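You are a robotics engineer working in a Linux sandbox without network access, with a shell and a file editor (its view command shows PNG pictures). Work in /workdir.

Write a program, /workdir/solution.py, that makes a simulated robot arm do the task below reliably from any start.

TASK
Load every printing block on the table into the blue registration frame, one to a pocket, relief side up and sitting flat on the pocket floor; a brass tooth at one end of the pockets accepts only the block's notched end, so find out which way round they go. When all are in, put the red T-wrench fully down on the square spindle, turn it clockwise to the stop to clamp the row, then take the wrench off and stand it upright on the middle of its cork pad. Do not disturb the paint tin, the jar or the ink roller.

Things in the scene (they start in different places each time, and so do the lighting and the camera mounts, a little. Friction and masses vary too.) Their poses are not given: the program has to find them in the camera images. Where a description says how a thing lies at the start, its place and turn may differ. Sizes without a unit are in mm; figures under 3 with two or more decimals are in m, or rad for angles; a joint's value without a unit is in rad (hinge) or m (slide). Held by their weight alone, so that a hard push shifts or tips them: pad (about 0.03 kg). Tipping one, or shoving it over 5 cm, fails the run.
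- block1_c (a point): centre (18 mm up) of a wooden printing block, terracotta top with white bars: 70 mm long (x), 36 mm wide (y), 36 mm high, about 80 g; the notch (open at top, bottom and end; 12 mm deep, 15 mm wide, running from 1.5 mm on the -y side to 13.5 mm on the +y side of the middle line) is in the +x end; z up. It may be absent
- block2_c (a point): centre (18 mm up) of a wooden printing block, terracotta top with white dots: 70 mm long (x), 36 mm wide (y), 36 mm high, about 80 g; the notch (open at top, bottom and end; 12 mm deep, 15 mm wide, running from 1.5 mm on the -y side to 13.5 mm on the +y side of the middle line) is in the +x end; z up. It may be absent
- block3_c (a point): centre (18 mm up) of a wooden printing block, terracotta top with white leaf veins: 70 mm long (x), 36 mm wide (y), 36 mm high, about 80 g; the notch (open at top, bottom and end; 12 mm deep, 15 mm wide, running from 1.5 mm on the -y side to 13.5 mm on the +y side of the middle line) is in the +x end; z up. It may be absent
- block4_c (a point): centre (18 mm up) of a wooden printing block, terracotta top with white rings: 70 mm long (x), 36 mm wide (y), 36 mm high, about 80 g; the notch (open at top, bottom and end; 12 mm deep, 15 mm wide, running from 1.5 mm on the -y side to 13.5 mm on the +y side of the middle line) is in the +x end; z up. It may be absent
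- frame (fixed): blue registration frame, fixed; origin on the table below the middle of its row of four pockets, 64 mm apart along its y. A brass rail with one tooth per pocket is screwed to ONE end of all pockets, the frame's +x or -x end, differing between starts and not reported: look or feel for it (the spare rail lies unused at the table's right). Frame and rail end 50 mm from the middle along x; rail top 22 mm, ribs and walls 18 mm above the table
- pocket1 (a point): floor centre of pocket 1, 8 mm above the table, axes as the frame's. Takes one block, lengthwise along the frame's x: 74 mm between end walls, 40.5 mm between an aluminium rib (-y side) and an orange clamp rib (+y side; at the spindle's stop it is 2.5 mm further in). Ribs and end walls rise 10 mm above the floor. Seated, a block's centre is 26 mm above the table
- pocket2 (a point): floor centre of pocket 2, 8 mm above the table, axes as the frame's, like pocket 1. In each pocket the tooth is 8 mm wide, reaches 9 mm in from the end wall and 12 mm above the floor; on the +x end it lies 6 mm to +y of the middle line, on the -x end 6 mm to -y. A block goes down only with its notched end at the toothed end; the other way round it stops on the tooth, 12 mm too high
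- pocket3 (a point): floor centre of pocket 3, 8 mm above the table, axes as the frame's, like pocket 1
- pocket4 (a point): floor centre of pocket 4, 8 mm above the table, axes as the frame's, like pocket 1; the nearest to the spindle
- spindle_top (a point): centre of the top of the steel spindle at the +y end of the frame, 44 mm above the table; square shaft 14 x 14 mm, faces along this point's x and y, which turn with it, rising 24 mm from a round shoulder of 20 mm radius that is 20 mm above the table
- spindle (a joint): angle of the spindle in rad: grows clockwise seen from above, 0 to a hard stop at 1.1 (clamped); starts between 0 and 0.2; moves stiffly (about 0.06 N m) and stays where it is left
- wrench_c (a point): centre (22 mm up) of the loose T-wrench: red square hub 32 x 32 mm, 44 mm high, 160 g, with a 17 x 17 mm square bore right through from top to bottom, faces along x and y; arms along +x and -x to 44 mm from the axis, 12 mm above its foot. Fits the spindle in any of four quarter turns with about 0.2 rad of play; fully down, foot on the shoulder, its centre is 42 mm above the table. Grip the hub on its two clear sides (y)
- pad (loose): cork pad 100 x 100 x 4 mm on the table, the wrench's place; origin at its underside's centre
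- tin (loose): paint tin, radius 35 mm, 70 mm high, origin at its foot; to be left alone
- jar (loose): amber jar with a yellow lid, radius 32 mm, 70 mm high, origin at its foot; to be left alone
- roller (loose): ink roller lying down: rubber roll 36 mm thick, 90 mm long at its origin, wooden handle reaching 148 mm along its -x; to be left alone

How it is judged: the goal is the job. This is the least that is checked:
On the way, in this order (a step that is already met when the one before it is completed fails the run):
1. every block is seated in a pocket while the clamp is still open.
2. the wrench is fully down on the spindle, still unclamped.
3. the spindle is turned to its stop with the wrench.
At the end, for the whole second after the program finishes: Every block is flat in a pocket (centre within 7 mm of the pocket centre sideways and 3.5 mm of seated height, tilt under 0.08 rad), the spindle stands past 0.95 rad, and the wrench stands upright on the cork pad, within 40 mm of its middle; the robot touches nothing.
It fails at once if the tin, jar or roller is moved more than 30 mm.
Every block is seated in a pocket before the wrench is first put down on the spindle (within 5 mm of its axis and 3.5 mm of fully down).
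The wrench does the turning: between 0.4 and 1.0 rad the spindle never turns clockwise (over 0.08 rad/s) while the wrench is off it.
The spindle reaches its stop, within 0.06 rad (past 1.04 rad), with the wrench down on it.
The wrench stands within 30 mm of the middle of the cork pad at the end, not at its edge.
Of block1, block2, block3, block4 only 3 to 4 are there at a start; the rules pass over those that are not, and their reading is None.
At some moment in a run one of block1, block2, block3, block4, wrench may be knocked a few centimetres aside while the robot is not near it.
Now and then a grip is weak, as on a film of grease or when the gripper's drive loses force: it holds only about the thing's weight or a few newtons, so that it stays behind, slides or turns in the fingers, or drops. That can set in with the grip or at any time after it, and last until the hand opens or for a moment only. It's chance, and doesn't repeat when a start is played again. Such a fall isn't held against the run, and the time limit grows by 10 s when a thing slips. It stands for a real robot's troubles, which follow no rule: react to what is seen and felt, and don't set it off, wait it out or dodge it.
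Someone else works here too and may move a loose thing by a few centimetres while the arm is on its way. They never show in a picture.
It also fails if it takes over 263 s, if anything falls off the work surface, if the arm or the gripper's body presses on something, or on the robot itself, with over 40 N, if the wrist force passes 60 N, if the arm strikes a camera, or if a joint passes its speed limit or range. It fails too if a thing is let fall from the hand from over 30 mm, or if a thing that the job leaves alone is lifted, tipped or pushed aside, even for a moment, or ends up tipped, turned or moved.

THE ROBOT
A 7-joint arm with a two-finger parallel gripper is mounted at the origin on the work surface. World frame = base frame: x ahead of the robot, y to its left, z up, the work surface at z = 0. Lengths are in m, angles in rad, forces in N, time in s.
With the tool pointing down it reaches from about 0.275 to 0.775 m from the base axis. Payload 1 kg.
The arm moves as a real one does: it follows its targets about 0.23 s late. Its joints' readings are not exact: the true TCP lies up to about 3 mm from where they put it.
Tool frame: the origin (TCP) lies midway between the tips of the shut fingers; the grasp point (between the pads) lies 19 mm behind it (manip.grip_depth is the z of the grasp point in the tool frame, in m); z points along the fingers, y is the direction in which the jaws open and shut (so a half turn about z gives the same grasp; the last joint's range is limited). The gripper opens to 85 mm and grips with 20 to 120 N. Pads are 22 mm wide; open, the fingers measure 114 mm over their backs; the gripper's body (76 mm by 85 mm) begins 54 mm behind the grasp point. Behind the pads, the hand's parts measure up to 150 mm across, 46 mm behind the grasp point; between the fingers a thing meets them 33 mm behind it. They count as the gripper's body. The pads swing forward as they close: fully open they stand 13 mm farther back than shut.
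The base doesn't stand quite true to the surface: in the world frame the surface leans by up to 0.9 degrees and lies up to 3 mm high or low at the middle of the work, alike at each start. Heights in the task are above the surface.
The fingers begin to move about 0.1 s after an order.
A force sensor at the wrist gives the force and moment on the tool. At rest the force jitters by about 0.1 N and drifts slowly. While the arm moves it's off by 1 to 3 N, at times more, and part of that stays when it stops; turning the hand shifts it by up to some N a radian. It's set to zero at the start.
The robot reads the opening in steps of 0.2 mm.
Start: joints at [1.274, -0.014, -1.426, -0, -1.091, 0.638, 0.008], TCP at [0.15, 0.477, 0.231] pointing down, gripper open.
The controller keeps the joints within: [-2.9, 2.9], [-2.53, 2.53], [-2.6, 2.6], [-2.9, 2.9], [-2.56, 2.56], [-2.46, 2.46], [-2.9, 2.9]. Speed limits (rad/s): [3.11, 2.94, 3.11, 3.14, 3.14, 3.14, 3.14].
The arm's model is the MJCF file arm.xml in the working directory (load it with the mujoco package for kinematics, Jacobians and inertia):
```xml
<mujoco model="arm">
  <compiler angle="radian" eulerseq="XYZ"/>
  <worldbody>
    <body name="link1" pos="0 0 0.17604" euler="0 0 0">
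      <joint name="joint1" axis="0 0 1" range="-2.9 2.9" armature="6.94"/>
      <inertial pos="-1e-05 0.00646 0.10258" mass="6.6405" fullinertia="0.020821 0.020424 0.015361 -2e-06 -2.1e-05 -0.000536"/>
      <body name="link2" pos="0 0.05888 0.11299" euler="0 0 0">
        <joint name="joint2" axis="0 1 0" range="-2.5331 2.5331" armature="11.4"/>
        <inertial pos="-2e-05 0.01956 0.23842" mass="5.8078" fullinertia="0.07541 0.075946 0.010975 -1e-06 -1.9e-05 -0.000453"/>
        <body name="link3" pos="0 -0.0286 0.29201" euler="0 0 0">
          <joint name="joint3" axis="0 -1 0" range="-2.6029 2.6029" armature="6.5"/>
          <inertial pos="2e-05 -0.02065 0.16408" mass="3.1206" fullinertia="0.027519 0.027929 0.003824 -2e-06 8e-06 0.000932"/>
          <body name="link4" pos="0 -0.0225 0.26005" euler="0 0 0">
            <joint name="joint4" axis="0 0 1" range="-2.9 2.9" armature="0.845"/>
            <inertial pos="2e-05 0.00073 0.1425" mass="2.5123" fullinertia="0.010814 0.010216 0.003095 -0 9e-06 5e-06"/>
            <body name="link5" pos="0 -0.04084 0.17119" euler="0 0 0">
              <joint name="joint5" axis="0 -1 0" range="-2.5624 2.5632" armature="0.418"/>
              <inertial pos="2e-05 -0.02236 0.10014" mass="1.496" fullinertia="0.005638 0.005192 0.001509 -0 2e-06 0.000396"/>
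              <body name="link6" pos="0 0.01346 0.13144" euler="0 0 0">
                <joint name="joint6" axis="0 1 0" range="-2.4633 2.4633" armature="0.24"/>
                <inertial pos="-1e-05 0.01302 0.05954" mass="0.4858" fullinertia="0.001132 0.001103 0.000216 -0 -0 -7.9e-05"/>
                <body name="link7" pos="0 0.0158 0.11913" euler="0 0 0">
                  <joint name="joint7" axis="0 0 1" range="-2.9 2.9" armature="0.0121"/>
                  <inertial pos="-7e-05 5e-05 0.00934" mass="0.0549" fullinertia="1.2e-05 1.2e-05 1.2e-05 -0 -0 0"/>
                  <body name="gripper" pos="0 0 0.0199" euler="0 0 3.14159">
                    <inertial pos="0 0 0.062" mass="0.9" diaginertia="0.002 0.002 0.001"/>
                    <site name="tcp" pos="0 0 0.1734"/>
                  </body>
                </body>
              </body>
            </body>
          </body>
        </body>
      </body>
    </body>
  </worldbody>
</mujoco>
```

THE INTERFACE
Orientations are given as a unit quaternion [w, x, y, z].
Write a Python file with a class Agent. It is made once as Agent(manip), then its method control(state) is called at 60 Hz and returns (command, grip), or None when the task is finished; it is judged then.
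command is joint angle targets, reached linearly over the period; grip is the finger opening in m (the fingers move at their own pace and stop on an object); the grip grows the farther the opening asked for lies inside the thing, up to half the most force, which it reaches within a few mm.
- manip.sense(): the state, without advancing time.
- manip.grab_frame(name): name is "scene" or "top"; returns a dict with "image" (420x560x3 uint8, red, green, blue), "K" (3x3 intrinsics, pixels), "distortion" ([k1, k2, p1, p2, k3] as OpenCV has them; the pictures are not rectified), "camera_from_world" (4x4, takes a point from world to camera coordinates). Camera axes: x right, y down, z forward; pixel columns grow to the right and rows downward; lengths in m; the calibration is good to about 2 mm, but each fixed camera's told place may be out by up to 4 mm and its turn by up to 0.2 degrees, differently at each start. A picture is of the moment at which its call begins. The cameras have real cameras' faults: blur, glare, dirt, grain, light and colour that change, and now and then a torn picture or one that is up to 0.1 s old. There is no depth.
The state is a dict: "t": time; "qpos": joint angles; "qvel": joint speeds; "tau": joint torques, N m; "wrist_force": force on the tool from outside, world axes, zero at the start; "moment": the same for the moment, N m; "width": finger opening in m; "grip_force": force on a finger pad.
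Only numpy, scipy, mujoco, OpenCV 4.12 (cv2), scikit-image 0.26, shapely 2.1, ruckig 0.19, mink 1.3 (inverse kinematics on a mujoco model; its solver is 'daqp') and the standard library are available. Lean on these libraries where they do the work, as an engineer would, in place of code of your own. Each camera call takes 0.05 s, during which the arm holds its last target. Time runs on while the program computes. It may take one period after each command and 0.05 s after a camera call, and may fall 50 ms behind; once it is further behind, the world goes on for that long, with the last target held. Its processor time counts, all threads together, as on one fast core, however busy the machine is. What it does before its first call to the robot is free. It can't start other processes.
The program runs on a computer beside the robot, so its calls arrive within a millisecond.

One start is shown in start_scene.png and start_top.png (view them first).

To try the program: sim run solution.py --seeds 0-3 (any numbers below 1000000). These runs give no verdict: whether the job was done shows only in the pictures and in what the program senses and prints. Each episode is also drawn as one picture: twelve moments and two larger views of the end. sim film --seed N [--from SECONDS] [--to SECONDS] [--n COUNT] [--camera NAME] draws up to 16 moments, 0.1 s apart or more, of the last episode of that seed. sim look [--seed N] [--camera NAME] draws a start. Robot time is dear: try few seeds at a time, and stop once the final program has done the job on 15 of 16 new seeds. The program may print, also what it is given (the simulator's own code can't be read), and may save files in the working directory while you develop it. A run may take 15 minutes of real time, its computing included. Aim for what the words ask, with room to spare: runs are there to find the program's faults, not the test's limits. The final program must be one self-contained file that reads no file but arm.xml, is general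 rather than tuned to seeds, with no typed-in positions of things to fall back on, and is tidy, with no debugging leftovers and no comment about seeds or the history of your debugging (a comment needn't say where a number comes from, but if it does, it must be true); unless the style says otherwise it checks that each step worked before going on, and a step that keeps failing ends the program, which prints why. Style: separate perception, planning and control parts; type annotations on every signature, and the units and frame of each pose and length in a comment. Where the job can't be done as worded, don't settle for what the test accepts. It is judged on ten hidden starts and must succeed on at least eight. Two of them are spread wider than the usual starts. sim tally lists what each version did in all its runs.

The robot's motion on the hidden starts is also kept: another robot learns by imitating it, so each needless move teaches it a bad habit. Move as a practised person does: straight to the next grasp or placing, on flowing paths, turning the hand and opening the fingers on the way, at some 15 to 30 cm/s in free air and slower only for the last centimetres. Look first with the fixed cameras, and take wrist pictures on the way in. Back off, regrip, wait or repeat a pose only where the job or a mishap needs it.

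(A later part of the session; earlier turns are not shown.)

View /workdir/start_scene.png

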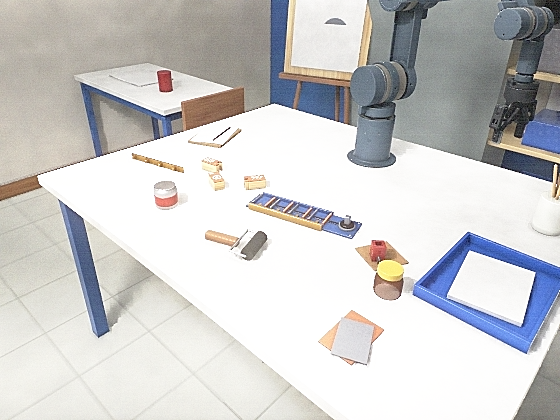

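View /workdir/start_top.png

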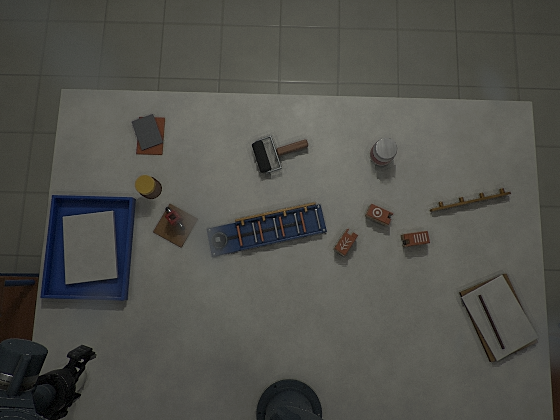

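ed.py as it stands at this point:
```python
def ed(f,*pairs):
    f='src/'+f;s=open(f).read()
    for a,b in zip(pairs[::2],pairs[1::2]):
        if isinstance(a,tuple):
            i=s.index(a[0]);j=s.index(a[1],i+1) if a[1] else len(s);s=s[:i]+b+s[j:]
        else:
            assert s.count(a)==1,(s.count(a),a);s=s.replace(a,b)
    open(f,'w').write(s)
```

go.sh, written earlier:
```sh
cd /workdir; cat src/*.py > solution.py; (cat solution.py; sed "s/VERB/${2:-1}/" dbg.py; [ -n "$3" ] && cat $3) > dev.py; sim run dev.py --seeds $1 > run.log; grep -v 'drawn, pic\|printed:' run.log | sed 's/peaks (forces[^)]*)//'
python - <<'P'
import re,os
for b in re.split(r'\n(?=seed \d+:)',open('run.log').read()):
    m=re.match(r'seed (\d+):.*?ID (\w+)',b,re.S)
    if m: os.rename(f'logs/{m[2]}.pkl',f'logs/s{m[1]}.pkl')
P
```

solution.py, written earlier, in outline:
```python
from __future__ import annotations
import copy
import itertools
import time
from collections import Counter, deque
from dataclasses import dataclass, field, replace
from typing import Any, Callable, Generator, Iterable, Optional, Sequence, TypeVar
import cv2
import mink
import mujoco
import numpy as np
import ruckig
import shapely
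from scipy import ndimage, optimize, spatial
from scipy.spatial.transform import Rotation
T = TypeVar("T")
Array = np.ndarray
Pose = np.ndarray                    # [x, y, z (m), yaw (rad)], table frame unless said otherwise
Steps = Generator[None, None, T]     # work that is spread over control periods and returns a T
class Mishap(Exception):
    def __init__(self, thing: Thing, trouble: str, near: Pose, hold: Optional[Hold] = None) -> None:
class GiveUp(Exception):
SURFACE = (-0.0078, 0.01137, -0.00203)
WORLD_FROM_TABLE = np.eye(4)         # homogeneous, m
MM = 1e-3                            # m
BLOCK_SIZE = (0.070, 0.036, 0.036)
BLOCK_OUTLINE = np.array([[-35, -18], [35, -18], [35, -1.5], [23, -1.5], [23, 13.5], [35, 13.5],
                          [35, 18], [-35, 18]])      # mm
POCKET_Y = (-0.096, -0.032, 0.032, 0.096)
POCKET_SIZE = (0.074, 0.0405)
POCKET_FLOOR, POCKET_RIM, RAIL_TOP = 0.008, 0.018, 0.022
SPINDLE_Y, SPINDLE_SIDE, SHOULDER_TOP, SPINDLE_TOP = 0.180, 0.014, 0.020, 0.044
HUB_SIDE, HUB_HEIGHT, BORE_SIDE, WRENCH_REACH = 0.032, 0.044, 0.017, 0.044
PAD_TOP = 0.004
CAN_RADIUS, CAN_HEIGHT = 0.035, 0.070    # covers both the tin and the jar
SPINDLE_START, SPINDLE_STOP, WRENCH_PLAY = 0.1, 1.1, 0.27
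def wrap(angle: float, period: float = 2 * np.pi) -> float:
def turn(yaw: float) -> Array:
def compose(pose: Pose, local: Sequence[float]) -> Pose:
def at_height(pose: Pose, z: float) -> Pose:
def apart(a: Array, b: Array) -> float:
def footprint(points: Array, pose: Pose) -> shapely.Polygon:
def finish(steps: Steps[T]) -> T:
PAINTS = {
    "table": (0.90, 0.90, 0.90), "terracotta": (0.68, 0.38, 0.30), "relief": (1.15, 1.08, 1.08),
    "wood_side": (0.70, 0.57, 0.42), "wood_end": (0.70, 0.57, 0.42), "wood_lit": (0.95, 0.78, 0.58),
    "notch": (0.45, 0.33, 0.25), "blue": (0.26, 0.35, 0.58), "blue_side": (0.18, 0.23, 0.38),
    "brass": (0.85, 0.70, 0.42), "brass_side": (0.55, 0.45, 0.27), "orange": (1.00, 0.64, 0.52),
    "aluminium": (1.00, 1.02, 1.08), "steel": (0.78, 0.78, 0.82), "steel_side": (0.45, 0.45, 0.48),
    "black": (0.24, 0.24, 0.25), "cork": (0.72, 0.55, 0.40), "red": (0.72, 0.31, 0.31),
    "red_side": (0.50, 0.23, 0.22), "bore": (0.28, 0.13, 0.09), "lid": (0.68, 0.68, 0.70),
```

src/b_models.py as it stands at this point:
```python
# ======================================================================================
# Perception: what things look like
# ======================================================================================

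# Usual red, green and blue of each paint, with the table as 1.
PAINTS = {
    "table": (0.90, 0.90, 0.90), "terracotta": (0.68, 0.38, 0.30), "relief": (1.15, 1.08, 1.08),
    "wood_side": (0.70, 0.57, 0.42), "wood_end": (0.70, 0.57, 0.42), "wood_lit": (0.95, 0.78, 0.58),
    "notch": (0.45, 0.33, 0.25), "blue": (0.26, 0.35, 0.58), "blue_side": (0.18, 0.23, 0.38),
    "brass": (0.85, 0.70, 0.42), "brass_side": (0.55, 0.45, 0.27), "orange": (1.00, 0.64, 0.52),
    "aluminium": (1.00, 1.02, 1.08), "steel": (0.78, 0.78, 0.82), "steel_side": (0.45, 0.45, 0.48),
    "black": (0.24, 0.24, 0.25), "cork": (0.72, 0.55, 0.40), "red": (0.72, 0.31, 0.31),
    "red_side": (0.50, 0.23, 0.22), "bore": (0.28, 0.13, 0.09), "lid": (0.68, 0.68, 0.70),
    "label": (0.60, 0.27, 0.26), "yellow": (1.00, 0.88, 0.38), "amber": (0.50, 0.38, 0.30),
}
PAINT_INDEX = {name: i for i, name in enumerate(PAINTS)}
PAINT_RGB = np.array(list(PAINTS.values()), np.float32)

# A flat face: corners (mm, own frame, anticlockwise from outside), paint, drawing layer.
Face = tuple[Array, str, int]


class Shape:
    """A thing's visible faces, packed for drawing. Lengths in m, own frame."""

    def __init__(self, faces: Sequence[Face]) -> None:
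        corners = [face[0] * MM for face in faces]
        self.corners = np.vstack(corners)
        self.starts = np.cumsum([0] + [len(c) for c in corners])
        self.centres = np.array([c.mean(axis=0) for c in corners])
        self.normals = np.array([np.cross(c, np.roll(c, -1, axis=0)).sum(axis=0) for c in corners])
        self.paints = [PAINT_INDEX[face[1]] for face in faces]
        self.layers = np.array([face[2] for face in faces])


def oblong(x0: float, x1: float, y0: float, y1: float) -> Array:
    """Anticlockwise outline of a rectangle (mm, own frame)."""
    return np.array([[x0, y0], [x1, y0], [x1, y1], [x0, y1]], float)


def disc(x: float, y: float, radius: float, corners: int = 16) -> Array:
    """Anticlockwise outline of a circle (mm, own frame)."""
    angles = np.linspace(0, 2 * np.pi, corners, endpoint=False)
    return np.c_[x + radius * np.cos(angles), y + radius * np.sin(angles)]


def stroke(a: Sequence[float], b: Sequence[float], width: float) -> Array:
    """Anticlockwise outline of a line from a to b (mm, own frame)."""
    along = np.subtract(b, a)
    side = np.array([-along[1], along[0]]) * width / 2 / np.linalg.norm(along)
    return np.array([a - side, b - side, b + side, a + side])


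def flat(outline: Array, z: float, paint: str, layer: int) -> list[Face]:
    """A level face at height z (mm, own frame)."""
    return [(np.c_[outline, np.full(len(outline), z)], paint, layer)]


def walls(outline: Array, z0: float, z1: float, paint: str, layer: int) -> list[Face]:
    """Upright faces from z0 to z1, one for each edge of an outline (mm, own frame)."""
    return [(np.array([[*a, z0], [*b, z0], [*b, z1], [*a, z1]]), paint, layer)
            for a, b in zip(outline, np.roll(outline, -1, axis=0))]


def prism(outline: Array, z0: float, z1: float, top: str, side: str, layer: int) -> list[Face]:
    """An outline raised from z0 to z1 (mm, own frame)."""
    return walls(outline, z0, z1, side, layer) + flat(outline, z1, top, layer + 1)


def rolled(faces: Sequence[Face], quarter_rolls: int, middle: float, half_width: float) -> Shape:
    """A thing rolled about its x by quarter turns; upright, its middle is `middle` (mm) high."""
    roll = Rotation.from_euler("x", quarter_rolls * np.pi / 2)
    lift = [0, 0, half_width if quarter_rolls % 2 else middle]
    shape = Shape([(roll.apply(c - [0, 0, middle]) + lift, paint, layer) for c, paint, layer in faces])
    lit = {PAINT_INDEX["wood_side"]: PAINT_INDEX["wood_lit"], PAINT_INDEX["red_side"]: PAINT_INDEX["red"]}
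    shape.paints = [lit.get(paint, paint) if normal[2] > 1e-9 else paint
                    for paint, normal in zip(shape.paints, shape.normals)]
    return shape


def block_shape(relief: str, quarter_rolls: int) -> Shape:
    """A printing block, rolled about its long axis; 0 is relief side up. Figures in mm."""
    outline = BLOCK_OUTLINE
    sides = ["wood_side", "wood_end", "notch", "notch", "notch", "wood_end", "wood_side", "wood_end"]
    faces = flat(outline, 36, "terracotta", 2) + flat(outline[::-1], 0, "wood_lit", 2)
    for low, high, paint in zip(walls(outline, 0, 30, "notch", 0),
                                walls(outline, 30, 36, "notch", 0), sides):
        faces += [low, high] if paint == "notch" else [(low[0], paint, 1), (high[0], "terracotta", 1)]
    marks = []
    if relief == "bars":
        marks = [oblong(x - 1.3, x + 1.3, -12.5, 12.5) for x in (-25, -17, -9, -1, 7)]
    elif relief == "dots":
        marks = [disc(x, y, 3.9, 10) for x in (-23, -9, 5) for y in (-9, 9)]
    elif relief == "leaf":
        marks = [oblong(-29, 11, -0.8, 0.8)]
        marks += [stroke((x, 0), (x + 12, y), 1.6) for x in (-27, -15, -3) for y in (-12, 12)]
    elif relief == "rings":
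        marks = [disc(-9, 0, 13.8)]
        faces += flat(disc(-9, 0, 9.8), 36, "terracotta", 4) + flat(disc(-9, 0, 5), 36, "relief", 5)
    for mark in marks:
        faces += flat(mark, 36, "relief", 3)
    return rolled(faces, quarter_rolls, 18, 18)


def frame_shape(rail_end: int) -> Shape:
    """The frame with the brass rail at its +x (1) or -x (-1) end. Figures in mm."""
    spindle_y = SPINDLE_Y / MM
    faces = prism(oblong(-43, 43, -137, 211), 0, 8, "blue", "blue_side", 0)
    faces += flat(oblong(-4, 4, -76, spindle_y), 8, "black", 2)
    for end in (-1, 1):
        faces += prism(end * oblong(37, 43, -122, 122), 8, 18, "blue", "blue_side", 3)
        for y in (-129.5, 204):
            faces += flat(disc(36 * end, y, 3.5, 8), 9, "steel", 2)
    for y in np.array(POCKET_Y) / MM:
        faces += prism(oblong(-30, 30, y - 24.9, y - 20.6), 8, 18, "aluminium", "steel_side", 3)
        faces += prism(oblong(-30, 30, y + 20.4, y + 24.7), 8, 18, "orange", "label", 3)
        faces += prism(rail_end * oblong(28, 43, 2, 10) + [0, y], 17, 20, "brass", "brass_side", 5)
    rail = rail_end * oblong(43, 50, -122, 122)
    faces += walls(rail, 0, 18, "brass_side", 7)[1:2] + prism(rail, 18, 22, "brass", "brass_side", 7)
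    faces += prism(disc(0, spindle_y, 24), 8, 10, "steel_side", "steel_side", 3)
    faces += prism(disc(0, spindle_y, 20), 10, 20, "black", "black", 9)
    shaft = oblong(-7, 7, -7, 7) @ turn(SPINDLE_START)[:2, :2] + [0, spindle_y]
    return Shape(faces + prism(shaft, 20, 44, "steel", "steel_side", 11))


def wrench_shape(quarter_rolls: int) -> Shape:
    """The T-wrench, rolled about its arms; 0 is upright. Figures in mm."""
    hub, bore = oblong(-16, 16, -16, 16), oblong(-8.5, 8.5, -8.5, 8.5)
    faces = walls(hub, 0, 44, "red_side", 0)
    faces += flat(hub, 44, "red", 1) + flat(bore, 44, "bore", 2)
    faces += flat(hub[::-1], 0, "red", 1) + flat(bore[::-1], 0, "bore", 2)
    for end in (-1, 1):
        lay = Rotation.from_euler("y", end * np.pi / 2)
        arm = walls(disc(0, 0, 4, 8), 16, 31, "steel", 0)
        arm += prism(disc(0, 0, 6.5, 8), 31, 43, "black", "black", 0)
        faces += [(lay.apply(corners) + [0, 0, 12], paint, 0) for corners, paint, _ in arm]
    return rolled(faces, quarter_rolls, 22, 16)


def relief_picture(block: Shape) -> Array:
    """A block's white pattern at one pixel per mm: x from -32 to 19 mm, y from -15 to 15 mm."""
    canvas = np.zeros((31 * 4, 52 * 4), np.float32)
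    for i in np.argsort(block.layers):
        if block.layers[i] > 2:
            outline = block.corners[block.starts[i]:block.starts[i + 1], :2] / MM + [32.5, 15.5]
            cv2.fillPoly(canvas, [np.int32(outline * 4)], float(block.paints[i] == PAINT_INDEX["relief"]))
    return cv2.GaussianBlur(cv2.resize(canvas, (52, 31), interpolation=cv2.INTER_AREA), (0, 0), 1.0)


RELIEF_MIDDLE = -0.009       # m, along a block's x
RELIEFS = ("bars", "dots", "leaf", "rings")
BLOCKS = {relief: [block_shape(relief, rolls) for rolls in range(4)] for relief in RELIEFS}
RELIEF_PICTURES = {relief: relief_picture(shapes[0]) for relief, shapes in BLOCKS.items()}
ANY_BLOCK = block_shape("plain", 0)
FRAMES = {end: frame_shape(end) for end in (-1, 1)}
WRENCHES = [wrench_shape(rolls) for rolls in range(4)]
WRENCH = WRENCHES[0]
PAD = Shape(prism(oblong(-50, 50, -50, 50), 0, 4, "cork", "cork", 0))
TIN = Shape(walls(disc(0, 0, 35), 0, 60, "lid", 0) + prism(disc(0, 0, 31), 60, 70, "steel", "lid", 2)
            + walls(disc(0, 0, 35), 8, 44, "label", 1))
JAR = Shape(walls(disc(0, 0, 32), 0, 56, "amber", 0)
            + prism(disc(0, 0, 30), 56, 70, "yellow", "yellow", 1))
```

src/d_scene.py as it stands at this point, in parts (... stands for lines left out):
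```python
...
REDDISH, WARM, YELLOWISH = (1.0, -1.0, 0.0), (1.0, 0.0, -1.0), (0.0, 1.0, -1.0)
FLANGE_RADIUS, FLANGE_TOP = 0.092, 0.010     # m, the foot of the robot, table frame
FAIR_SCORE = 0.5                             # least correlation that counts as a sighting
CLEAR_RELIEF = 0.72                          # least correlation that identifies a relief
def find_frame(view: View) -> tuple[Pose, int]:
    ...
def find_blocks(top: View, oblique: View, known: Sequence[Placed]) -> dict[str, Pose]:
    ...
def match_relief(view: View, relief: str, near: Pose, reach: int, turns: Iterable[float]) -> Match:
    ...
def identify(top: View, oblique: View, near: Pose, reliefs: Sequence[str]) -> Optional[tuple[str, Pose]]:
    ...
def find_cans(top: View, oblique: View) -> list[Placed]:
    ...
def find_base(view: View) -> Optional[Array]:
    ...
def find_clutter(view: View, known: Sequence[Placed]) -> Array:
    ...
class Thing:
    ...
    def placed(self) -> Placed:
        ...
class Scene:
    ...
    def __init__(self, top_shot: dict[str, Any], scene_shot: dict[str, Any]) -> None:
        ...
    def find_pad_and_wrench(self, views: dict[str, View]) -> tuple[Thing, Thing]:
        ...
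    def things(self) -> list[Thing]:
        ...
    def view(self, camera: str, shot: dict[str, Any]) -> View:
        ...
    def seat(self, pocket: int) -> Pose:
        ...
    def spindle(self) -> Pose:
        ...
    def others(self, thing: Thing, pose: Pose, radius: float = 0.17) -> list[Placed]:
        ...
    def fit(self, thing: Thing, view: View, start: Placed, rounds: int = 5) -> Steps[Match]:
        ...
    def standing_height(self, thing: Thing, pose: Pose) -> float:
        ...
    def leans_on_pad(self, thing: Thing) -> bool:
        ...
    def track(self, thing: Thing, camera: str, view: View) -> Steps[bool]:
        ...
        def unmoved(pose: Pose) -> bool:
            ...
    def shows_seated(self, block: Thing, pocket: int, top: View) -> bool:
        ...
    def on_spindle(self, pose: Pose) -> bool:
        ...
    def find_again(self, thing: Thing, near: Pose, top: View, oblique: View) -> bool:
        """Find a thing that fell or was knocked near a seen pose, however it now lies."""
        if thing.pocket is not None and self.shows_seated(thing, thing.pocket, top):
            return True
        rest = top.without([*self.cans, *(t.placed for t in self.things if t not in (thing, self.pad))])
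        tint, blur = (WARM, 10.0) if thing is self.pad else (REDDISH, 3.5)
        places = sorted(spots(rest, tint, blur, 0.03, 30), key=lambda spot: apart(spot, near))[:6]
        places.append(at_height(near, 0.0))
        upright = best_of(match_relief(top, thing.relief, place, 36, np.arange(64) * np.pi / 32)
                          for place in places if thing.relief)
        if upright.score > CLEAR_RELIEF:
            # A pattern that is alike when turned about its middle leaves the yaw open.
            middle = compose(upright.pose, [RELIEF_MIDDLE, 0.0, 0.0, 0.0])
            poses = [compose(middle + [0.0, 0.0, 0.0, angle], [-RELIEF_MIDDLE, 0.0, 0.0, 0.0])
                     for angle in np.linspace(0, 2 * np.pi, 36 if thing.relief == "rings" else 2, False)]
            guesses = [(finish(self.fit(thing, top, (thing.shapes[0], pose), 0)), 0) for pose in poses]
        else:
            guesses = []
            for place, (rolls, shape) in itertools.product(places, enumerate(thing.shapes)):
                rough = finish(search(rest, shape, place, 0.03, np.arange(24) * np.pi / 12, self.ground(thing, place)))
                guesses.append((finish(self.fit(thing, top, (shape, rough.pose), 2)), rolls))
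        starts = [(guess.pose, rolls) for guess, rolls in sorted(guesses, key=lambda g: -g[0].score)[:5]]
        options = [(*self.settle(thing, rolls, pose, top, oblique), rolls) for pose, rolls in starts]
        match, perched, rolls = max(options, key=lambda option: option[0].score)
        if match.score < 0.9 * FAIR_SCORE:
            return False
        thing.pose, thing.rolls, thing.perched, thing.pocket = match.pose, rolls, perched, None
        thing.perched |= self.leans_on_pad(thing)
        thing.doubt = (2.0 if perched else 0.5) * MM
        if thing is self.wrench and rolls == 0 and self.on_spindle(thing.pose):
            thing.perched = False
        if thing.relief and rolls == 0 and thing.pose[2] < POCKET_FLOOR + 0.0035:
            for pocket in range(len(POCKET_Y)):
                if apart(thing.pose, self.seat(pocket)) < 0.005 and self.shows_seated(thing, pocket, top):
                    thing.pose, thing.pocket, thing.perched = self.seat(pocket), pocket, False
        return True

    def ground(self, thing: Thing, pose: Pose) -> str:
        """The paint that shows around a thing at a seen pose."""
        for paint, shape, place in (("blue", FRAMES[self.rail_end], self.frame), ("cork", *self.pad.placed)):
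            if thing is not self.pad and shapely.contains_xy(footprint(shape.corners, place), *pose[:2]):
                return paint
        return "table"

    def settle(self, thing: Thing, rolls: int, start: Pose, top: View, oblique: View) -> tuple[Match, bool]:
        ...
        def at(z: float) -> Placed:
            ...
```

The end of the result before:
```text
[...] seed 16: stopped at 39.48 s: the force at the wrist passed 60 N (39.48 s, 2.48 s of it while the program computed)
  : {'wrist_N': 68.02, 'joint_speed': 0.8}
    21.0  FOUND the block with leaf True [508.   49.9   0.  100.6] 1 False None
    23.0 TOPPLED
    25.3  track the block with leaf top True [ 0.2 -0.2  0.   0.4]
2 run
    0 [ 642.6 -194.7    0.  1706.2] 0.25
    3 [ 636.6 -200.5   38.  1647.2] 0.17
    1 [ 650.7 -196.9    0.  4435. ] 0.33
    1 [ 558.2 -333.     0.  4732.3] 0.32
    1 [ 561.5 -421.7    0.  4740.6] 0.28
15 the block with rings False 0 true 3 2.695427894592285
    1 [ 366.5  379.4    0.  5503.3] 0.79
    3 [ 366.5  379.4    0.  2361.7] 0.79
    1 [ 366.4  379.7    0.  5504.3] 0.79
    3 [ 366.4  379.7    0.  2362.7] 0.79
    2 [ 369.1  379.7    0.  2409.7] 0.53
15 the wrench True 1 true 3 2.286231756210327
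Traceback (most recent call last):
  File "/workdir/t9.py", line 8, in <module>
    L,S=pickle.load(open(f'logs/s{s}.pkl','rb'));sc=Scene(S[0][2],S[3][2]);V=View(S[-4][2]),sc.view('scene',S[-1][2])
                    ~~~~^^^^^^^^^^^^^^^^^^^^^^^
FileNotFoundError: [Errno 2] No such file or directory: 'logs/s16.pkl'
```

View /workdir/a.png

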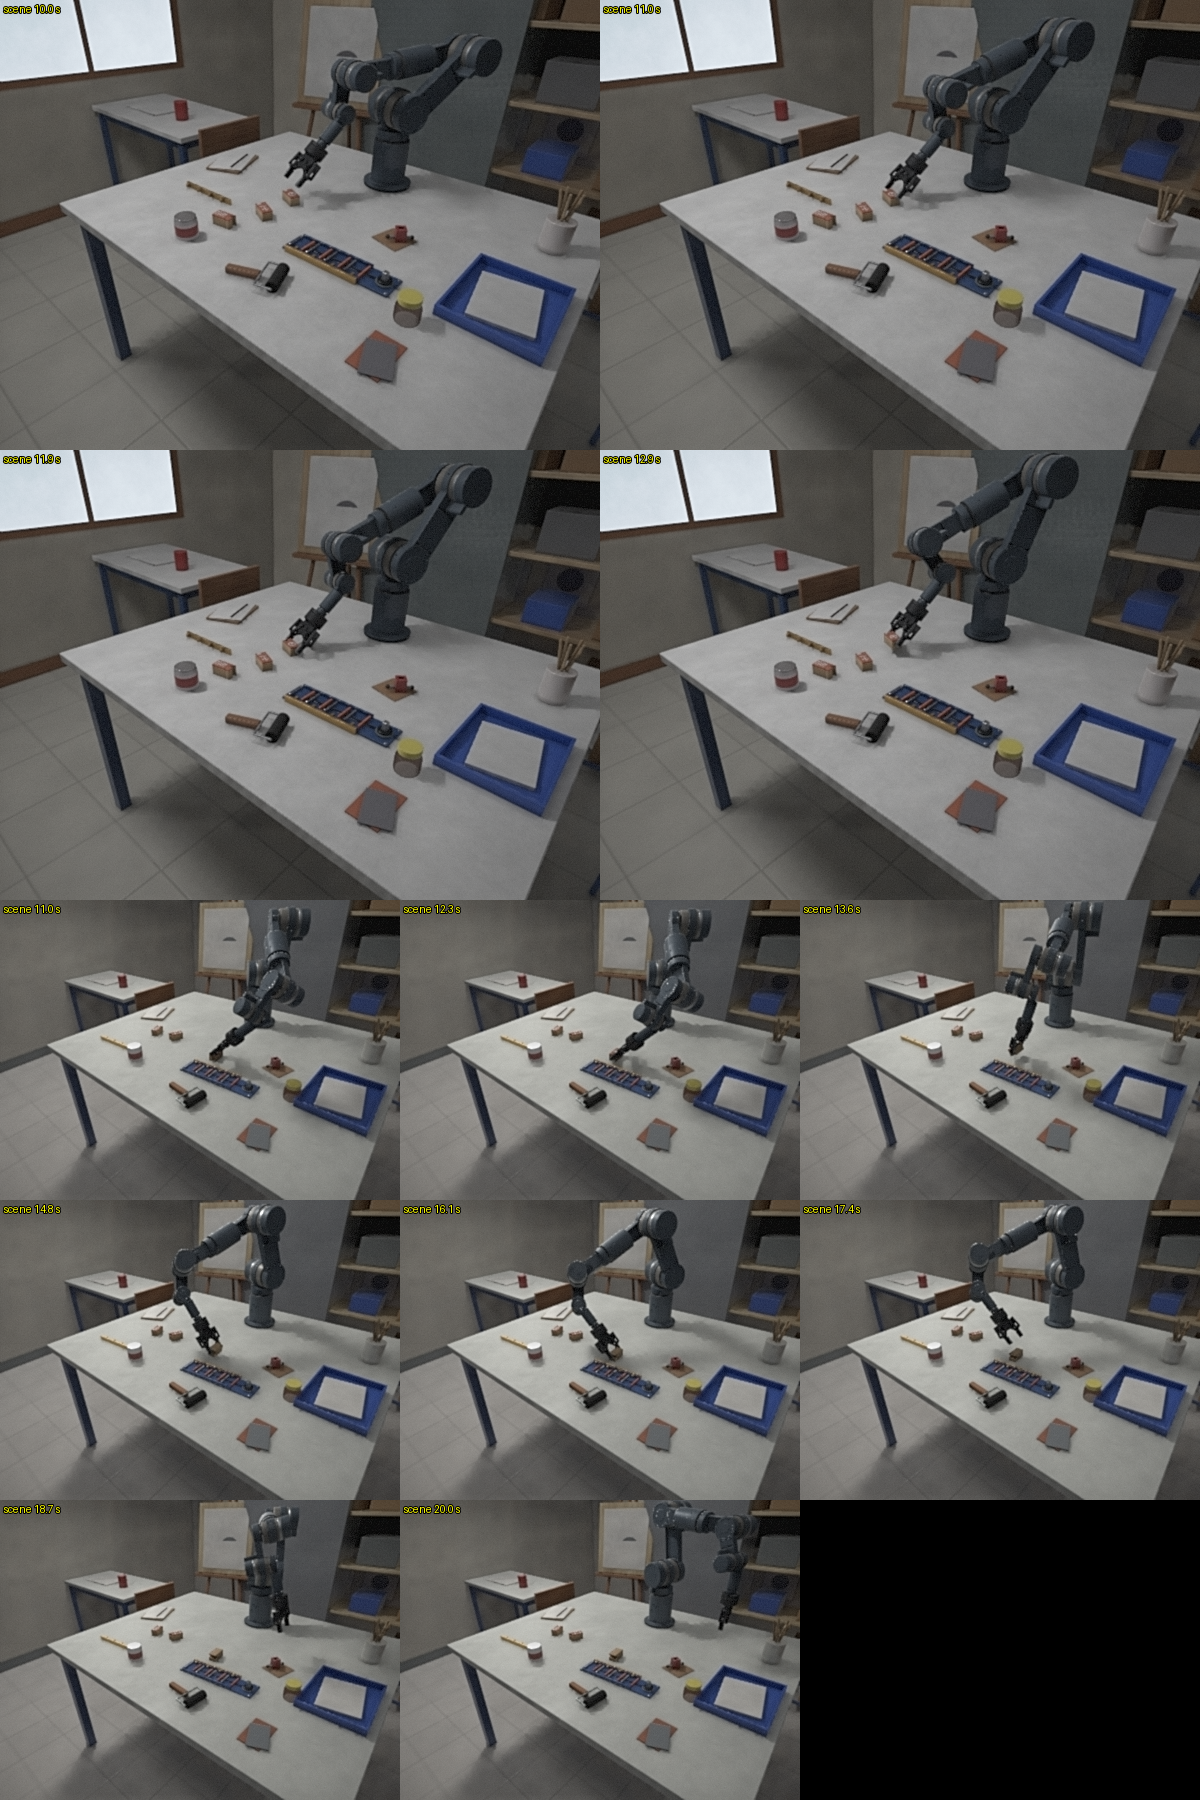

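```bash
cd /workdir; export OMP_NUM_THREADS=1; cp logs/s15.pkl logs/roll15.pkl; cat > t9.py <<'E'
from solution import *
import pickle,u
np.set_printoptions(precision=1,suppress=True);rows=[]
_s=Scene.settle
def st(s,t,r,*a): m=_s(s,t,r,*a);print('   ',r,m[0].pose*1e3,round(m[0].score,2));return m
Scene.settle=st
L,S=pickle.load(open(f'logs/roll15.pkl','rb'));sc=Scene(S[0][2],S[3][2]);t=[b for b in sc.blocks if b.relief=='rings'][0]
for T in (22,50):
    Q=[x for x in S if x[0]<T];V=View(Q[-4][2]),sc.view('scene',Q[-1][2]);r=[[],[]];n=np.array([.378,-.159,0,0])
    t0=time.time();print(t.name,sc.find_again(t,n,*V),t.rolls,'true',3 if sc.rail_end>0 else 1,time.time()-t0)
    for v in V:
        c=tuple(map(float,v.project(n[None,:3])[0].round()))
        for k,im in enumerate((v.rgb,shrink(PAINT_RGB[v.draw([t.placed],(0,0,560,420))]))): r[0].append(cv2.resize(cv2.getRectSubPix(im,(64,64),c),None,fx=6,fy=6,interpolation=cv2.INTER_CUBIC)*200)
    rows+=[np.hstack(r[0])]
u.save('a.png',np.vstack(rows))
E
python t9.py
```

View /workdir/a.png

```text
    1 [ 378.1 -158.3    0.  1168.8] 0.66
    2 [ 377.8 -159.1    0.  4313.9] 0.66
    1 [ 373.5 -156.7    0.  4309.4] 0.52
    3 [ 374.5 -156.8    0.  1164.2] 0.59
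    2 [ 377.7 -159.1    0.  4311.6] 0.67
the block with rings True 2 true 3 4.09615159034729
    0 [ 642.6 -194.7    0.  1706.2] 0.25
    3 [ 636.6 -200.5   38.  1647.2] 0.17
    1 [ 650.7 -196.9    0.  4435. ] 0.33
    1 [ 558.2 -333.     0.  4732.3] 0.32
    1 [ 561.5 -421.7    0.  4740.6] 0.28
the block with rings False 2 true 3 4.118817329406738
```

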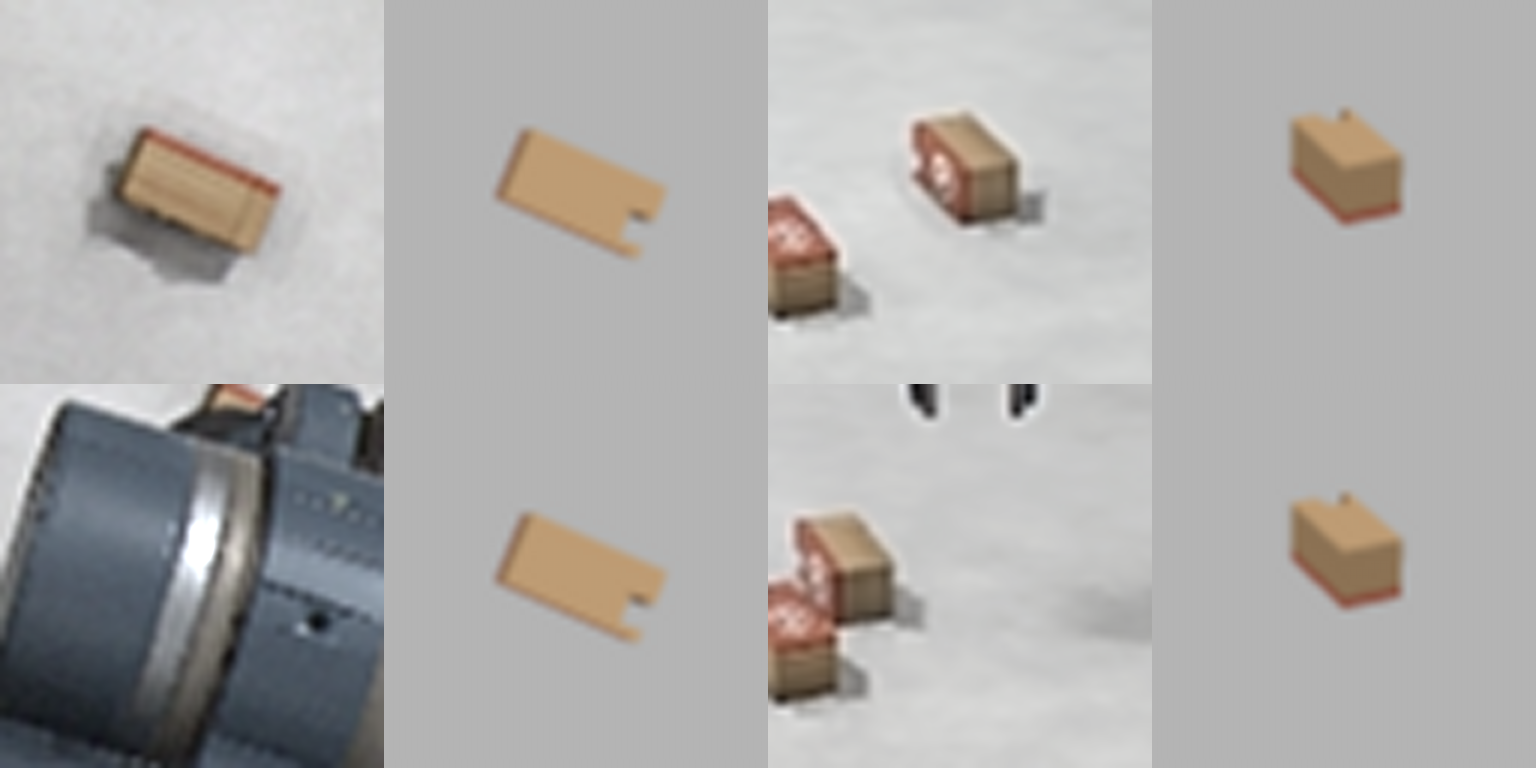

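```bash
cd /workdir; export OMP_NUM_THREADS=1; python - <<'E'
from ed import ed
ed('b_models.py','(0.95, 0.78, 0.58)','(0.85, 0.70, 0.52)')
ed('d_scene.py',('        rest = top.without([*self.cans','        match, perched, rolls ='),'''        options = [(*self.settle(thing, rolls, pose, top, oblique), rolls)
                   for pose, rolls in self.guesses(thing, near, top)]
''','    def ground(','''    def guesses(self, thing: Thing, near: Pose, top: View) -> list[tuple[Pose, int]]:
        """Seen poses and quarter rolls in which a thing may lie near a seen pose."""
        rest = top.without([*self.cans, *(t.placed for t in self.things if t not in (thing, self.pad))])
        tint, blur = (WARM, 10.0) if thing is self.pad else (REDDISH, 3.5)
        places = sorted(spots(rest, tint, blur, 0.03, 30), key=lambda spot: apart(spot, near))[:6]
        places.insert(0, at_height(near, 0.0))
        for place in places if thing.relief else []:
            upright = match_relief(top, thing.relief, place, 36, np.arange(64) * np.pi / 32)
            if upright.score > CLEAR_RELIEF:
                # A pattern that is alike when turned about its middle leaves the yaw open.
                middle = compose(upright.pose, [RELIEF_MIDDLE, 0.0, 0.0, 0.0])
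                poses = [compose(middle + [0.0, 0.0, 0.0, angle], [-RELIEF_MIDDLE, 0.0, 0.0, 0.0])
                         for angle in np.linspace(0, 2 * np.pi, 36 if thing.relief == "rings" else 2, False)]
                poses.sort(key=lambda pose: -finish(self.fit(thing, top, (thing.shapes[0], pose), 0)).score)
                return [(pose, 0) for pose in poses[:3]]
        matches = []
        for place, shape in itertools.product(places, thing.shapes[:2]):
            rough = finish(search(rest, shape, place, 0.03, np.arange(20) * np.pi / 10, self.ground(thing, place)))
            matches.append(finish(self.fit(thing, top, (shape, rough.pose), 2)))
        return [(best_of(matches).pose + [0.0, 0.0, 0.0, flip], rolls)
                for rolls in range(len(thing.shapes)) for flip in (0.0, np.pi)]

    def ground(''')
E
cat > inj_roll.py <<'E'

_lb=_A.load_block
class Z(int):
    def __bool__(s): return True
def topple(s,t):
    global free_spot
    _pd=s.put_down;fs=free_spot
    def f2(sc,th,n):
        th.rolls=Z(0);r=fs(sc,th,n);th.rolls=0;return r
    def pd(*a):
        global free_spot
        yield from _pd(*a);del s.put_down;t.rolls=Z(0);free_spot=fs
    s.put_down=pd;free_spot=f2
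    yield from s.stand_up(t);P('TOPPLED')
def lb(s,loose):
    G['b']=G.get('b',0)+1;G['end']=200
    if G['b']==1: yield from topple(s,loose[0])
    elif G['b']==3: yield from topple(s,s.scene.wrench)
    else: yield from _lb(s,loose)
_A.load_block=lb
E
cat > inj_drop.py <<'E'

_cmd=Arm.command
def cmd(s):
    q,g=_cmd(s);a=G['a'];t=s.state['t']
    if a.hold and a.hold.thing.name not in G and t>a.carried_since+.5 and s.across.remaining<(.25,.3,.45,.35,.22)[len(G)%5]:
        G[a.hold.thing.name]=1;G['u']=(t+.15,a.hold.grasp.width+.003);P('DROP',s.pose*1e3)
    if t<G.get('u',(0,))[0]: g=G['u'][1]
    return q,g
Arm.command=cmd;G['end']=230
E
bash go.sh 16 0 inj_roll.py; python t9.py | head -9; bash go.sh 9,21 0 inj_drop.py
```

```text
seed 16: ran (100.3 s, 2.38 s of it while the program computed)
  : {'wrist_N': 22.28, 'joint_speed': 0.64}; upsets: ['block1 was moved 20 mm at 7.0 s']
    30.4  FOUND the block with leaf True [ 500.7 -102.8    0.  6073.7] 0 False None
    30.8 TOPPLED
    34.1  track the block with bars scene True [21.7 -1.1  0.  37.7]
    35.3  track the block with leaf top True [-0.2 -0.1  0.  -0.9]
    39.2  CONTACT at [-0.5 -0. ] h 17.7 cop [37.1 -6.1] next [-3.6  0.8]
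    70.6  FOUND the wrench True [ 468.3  144.8    0.  1853.1] 0 False None
    72.0 TOPPLED
    74.2  track the wrench top True [-0.   0.1  0.   3.1]
    98.8  track the wrench scene True [-0.6 -0.4  0.   8.1]
    Done: the blocks are seated and clamped, and the wrench is on its pad.
    98.8 ID 2eb433 reg [ 2.6  4.7 -1.1 -4.8  5.4  3.6]
1 run
    0 [ 378.1 -159.1    0.  1169.8] 0.51
    0 [ 377.8 -159.6    0.  4320.6] 0.51
    1 [ 378.  -158.3    0.  1169.8] 0.66
    1 [ 376.3 -157.6    0.  4315.2] 0.59
    2 [ 378.1 -158.4    0.  1173.3] 0.62
    2 [ 377.9 -159.1    0.  4313.3] 0.66
    3 [ 376.3 -157.7    0.  1178. ] 0.63
    3 [ 378.  -158.4    0.  4312.7] 0.71
the block with rings True 3 true 3 2.299335241317749
seed 9: ran (54.91 s, 4.81 s of it while the program computed)
  : {'wrist_N': 20.02, 'joint_speed': 0.79}; upsets: ['block1 was moved 22 mm at 3.5 s', 'wrench knocked at 37.9 s']
    4.3  track the block with bars scene True [-18.7 -10.6   0.  -12.6]
    8.0 DROP [  624.4   -75.3    80.  -2132.4]
    Trying again: the block with bars is loose in the fingers.
    8.2  MISHAP the block with bars is loose in the fingers [  639.9   -79.9    80.1 -2386.9]
    Trying again: the block with bars slipped out of the fingers.
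    8.4  MISHAP the block with bars slipped out of the fingers [  656.3   -84.7    80.4 -2645.8]
    10.7  FOUND the block with bars True [653.7 -73.1  18.  681.6] 0 True None
    22.1  FOUND the block with bars True [ 559.2 -113.5    0.  1373.6] 0 False None
    Trying again: the block with dots is loose in the fingers.
    32.4  MISHAP the block with dots is loose in the fingers [  427.2  -148.7    19.3 -2610.7]
    32.8  track the block with dots scene True [ -2.9   1.7   0.  -38.4]
    36.5 DROP [ 626.4  -41.2   79.7 -144.6]
    Trying again: the block with dots slipped out of the fingers.
    36.8  MISHAP the block with dots slipped out of the fingers [653.8 -27.   77.9 179.9]
    39.3  FOUND the block with dots True [659.5 -27.9   8.  234.6] 0 False 1
    43.9  track the wrench top True [-74.3  61.5  -4.   -6. ]
    46.0 DROP [ 633.   -30.8   78.7 -191.4]
    Trying again: the block with rings slipped out of the fingers.
    46.3  MISHAP the block with rings slipped out of the fingers [639.7  27.6  79.7 165.3]
    48.7  FOUND the block with rings False [ 595.9 -371.2    0.  3928.6] 0 False None
    51.6  FOUND the block with rings False [ 595.9 -371.2    0.  3928.6] 0 False None
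    Giving up: the block with rings cannot be found again.
    53.5 ID 40624b reg [-3.3 -0.1  0.1 -5.9  6.   3.7]
seed 21: ran (139.86 s, 5.53 s of it while the program computed)
  : {'wrist_N': 27.05, 'joint_speed': 0.7}; upsets: ['block1 knocked at 39.1 s']
    7.5 DROP [ 609.4 -160.4   78.7  -46.6]
    Trying again: the block with dots is loose in the fingers.
    7.6  MISHAP the block with dots is loose in the fingers [ 634.3 -126.5   78.9    6.9]
    Trying again: the block with dots slipped out of the fingers.
    7.8  MISHAP the block with dots slipped out of the fingers [663.5 -86.4  79.2  68.8]
    10.1  FOUND the block with dots True [ 656.7 -122.1    0.   108.4] 0 False None
    14.8 DROP [ 632.6  -42.3   80.2 -263. ]
    Trying again: the block with rings slipped out of the fingers.
    15.1  MISHAP the block with rings slipped out of the fingers [681.8 -52.4  77.6  71.9]
    17.7  FOUND the block with rings True [ 684.6  -74.5   18.  6447.3] 1 True None
    41.7  FOUND the block with rings True [ 511.   -24.9    0.  7822.8] 0 False None
    45.5  track the block with bars top True [ 43.4 -16.6   0.   -7. ]
    52.6  track the block with dots top True [-0.1 -0.5  0.   7. ]
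    Trying again: the block with bars is loose in the fingers.
    53.6  MISHAP the block with bars is loose in the fingers [  531.4  -415.2    76.3 -1293.1]
    54.4 DROP [  530.4  -304.1    75.5 -1000.6]
    Trying again: the block with bars slipped out of the fingers.
    54.7  MISHAP the block with bars slipped out of the fingers [  479.9  -319.9    75.4 -1089.1]
    57.6  FOUND the block with bars True [ 487.1 -321.1    0.  5284.2] 0 False None
    Trying again: the block with bars is loose in the fingers.
    61.8  MISHAP the block with bars is loose in the fingers [ 486.2 -324.    18.7 -998.9]
    62.3  track the block with bars scene True [-2.1  1.8  0.  42.3]
    67.1  CONTACT at [-0.3 -0. ] h 15.8 cop [11.9 14. ] next [-1.6 -2.4]
    74.0  CONTACT at [ 0.5 -0.3] h 15.9 cop [32.9  6.2] next [-2. -0.]
    76.3  CONTACT at [-0.4 -0.3] h 14.8 cop [27.3  0.4] next [-3.2  0.4]
    77.4  CONTACT at [-1.  -0.4] h 14.6 cop [18.7 -1.4] next [-3.6  2.4]
    78.6  CONTACT at [-1.7  0.4] h 14.5 cop [19.1  2.9] next [-4.  -3.2]
    80.2  CONTACT at [-2.1 -1.3] h 13.8 cop [26.1 -0.1] next [-5.6 -4. ]
    81.5  CONTACT at [-2.8 -2. ] h 13.4 cop [27.  -2.5] next [-6.8 -5.2]
    Trying again: the block with dots does not go down.
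    82.2  MISHAP the block with dots does not go down [666.3  68.7  40.8 125.1]
    88.1  FOUND the block with dots True [546.5  59.1   0.  117.2] 0 False None
    99.7 DROP [ 571.5  250.5   80.  1478.1]
    Trying again: the wrench slipped out of the fingers.
    100.0  MISHAP the wrench slipped out of the fingers [ 637.5  224.9   79.9 1571.6]
    102.3  FOUND the wrench True [ 555.2  233.5    0.  4291.5] 1 False None
    123.0  FOUND the wrench True [ 479.2  175.     0.  1908.6] 0 False None
    138.3  track the wrench scene True [ -0.8  -0.3   0.  -19.6]
    Done: the blocks are seated and clamped, and the wrench is on its pad.
    138.4 ID 1f115b reg [-2.2 -3.2 -2.7 -4.7  4.   1.5]
2 run
```

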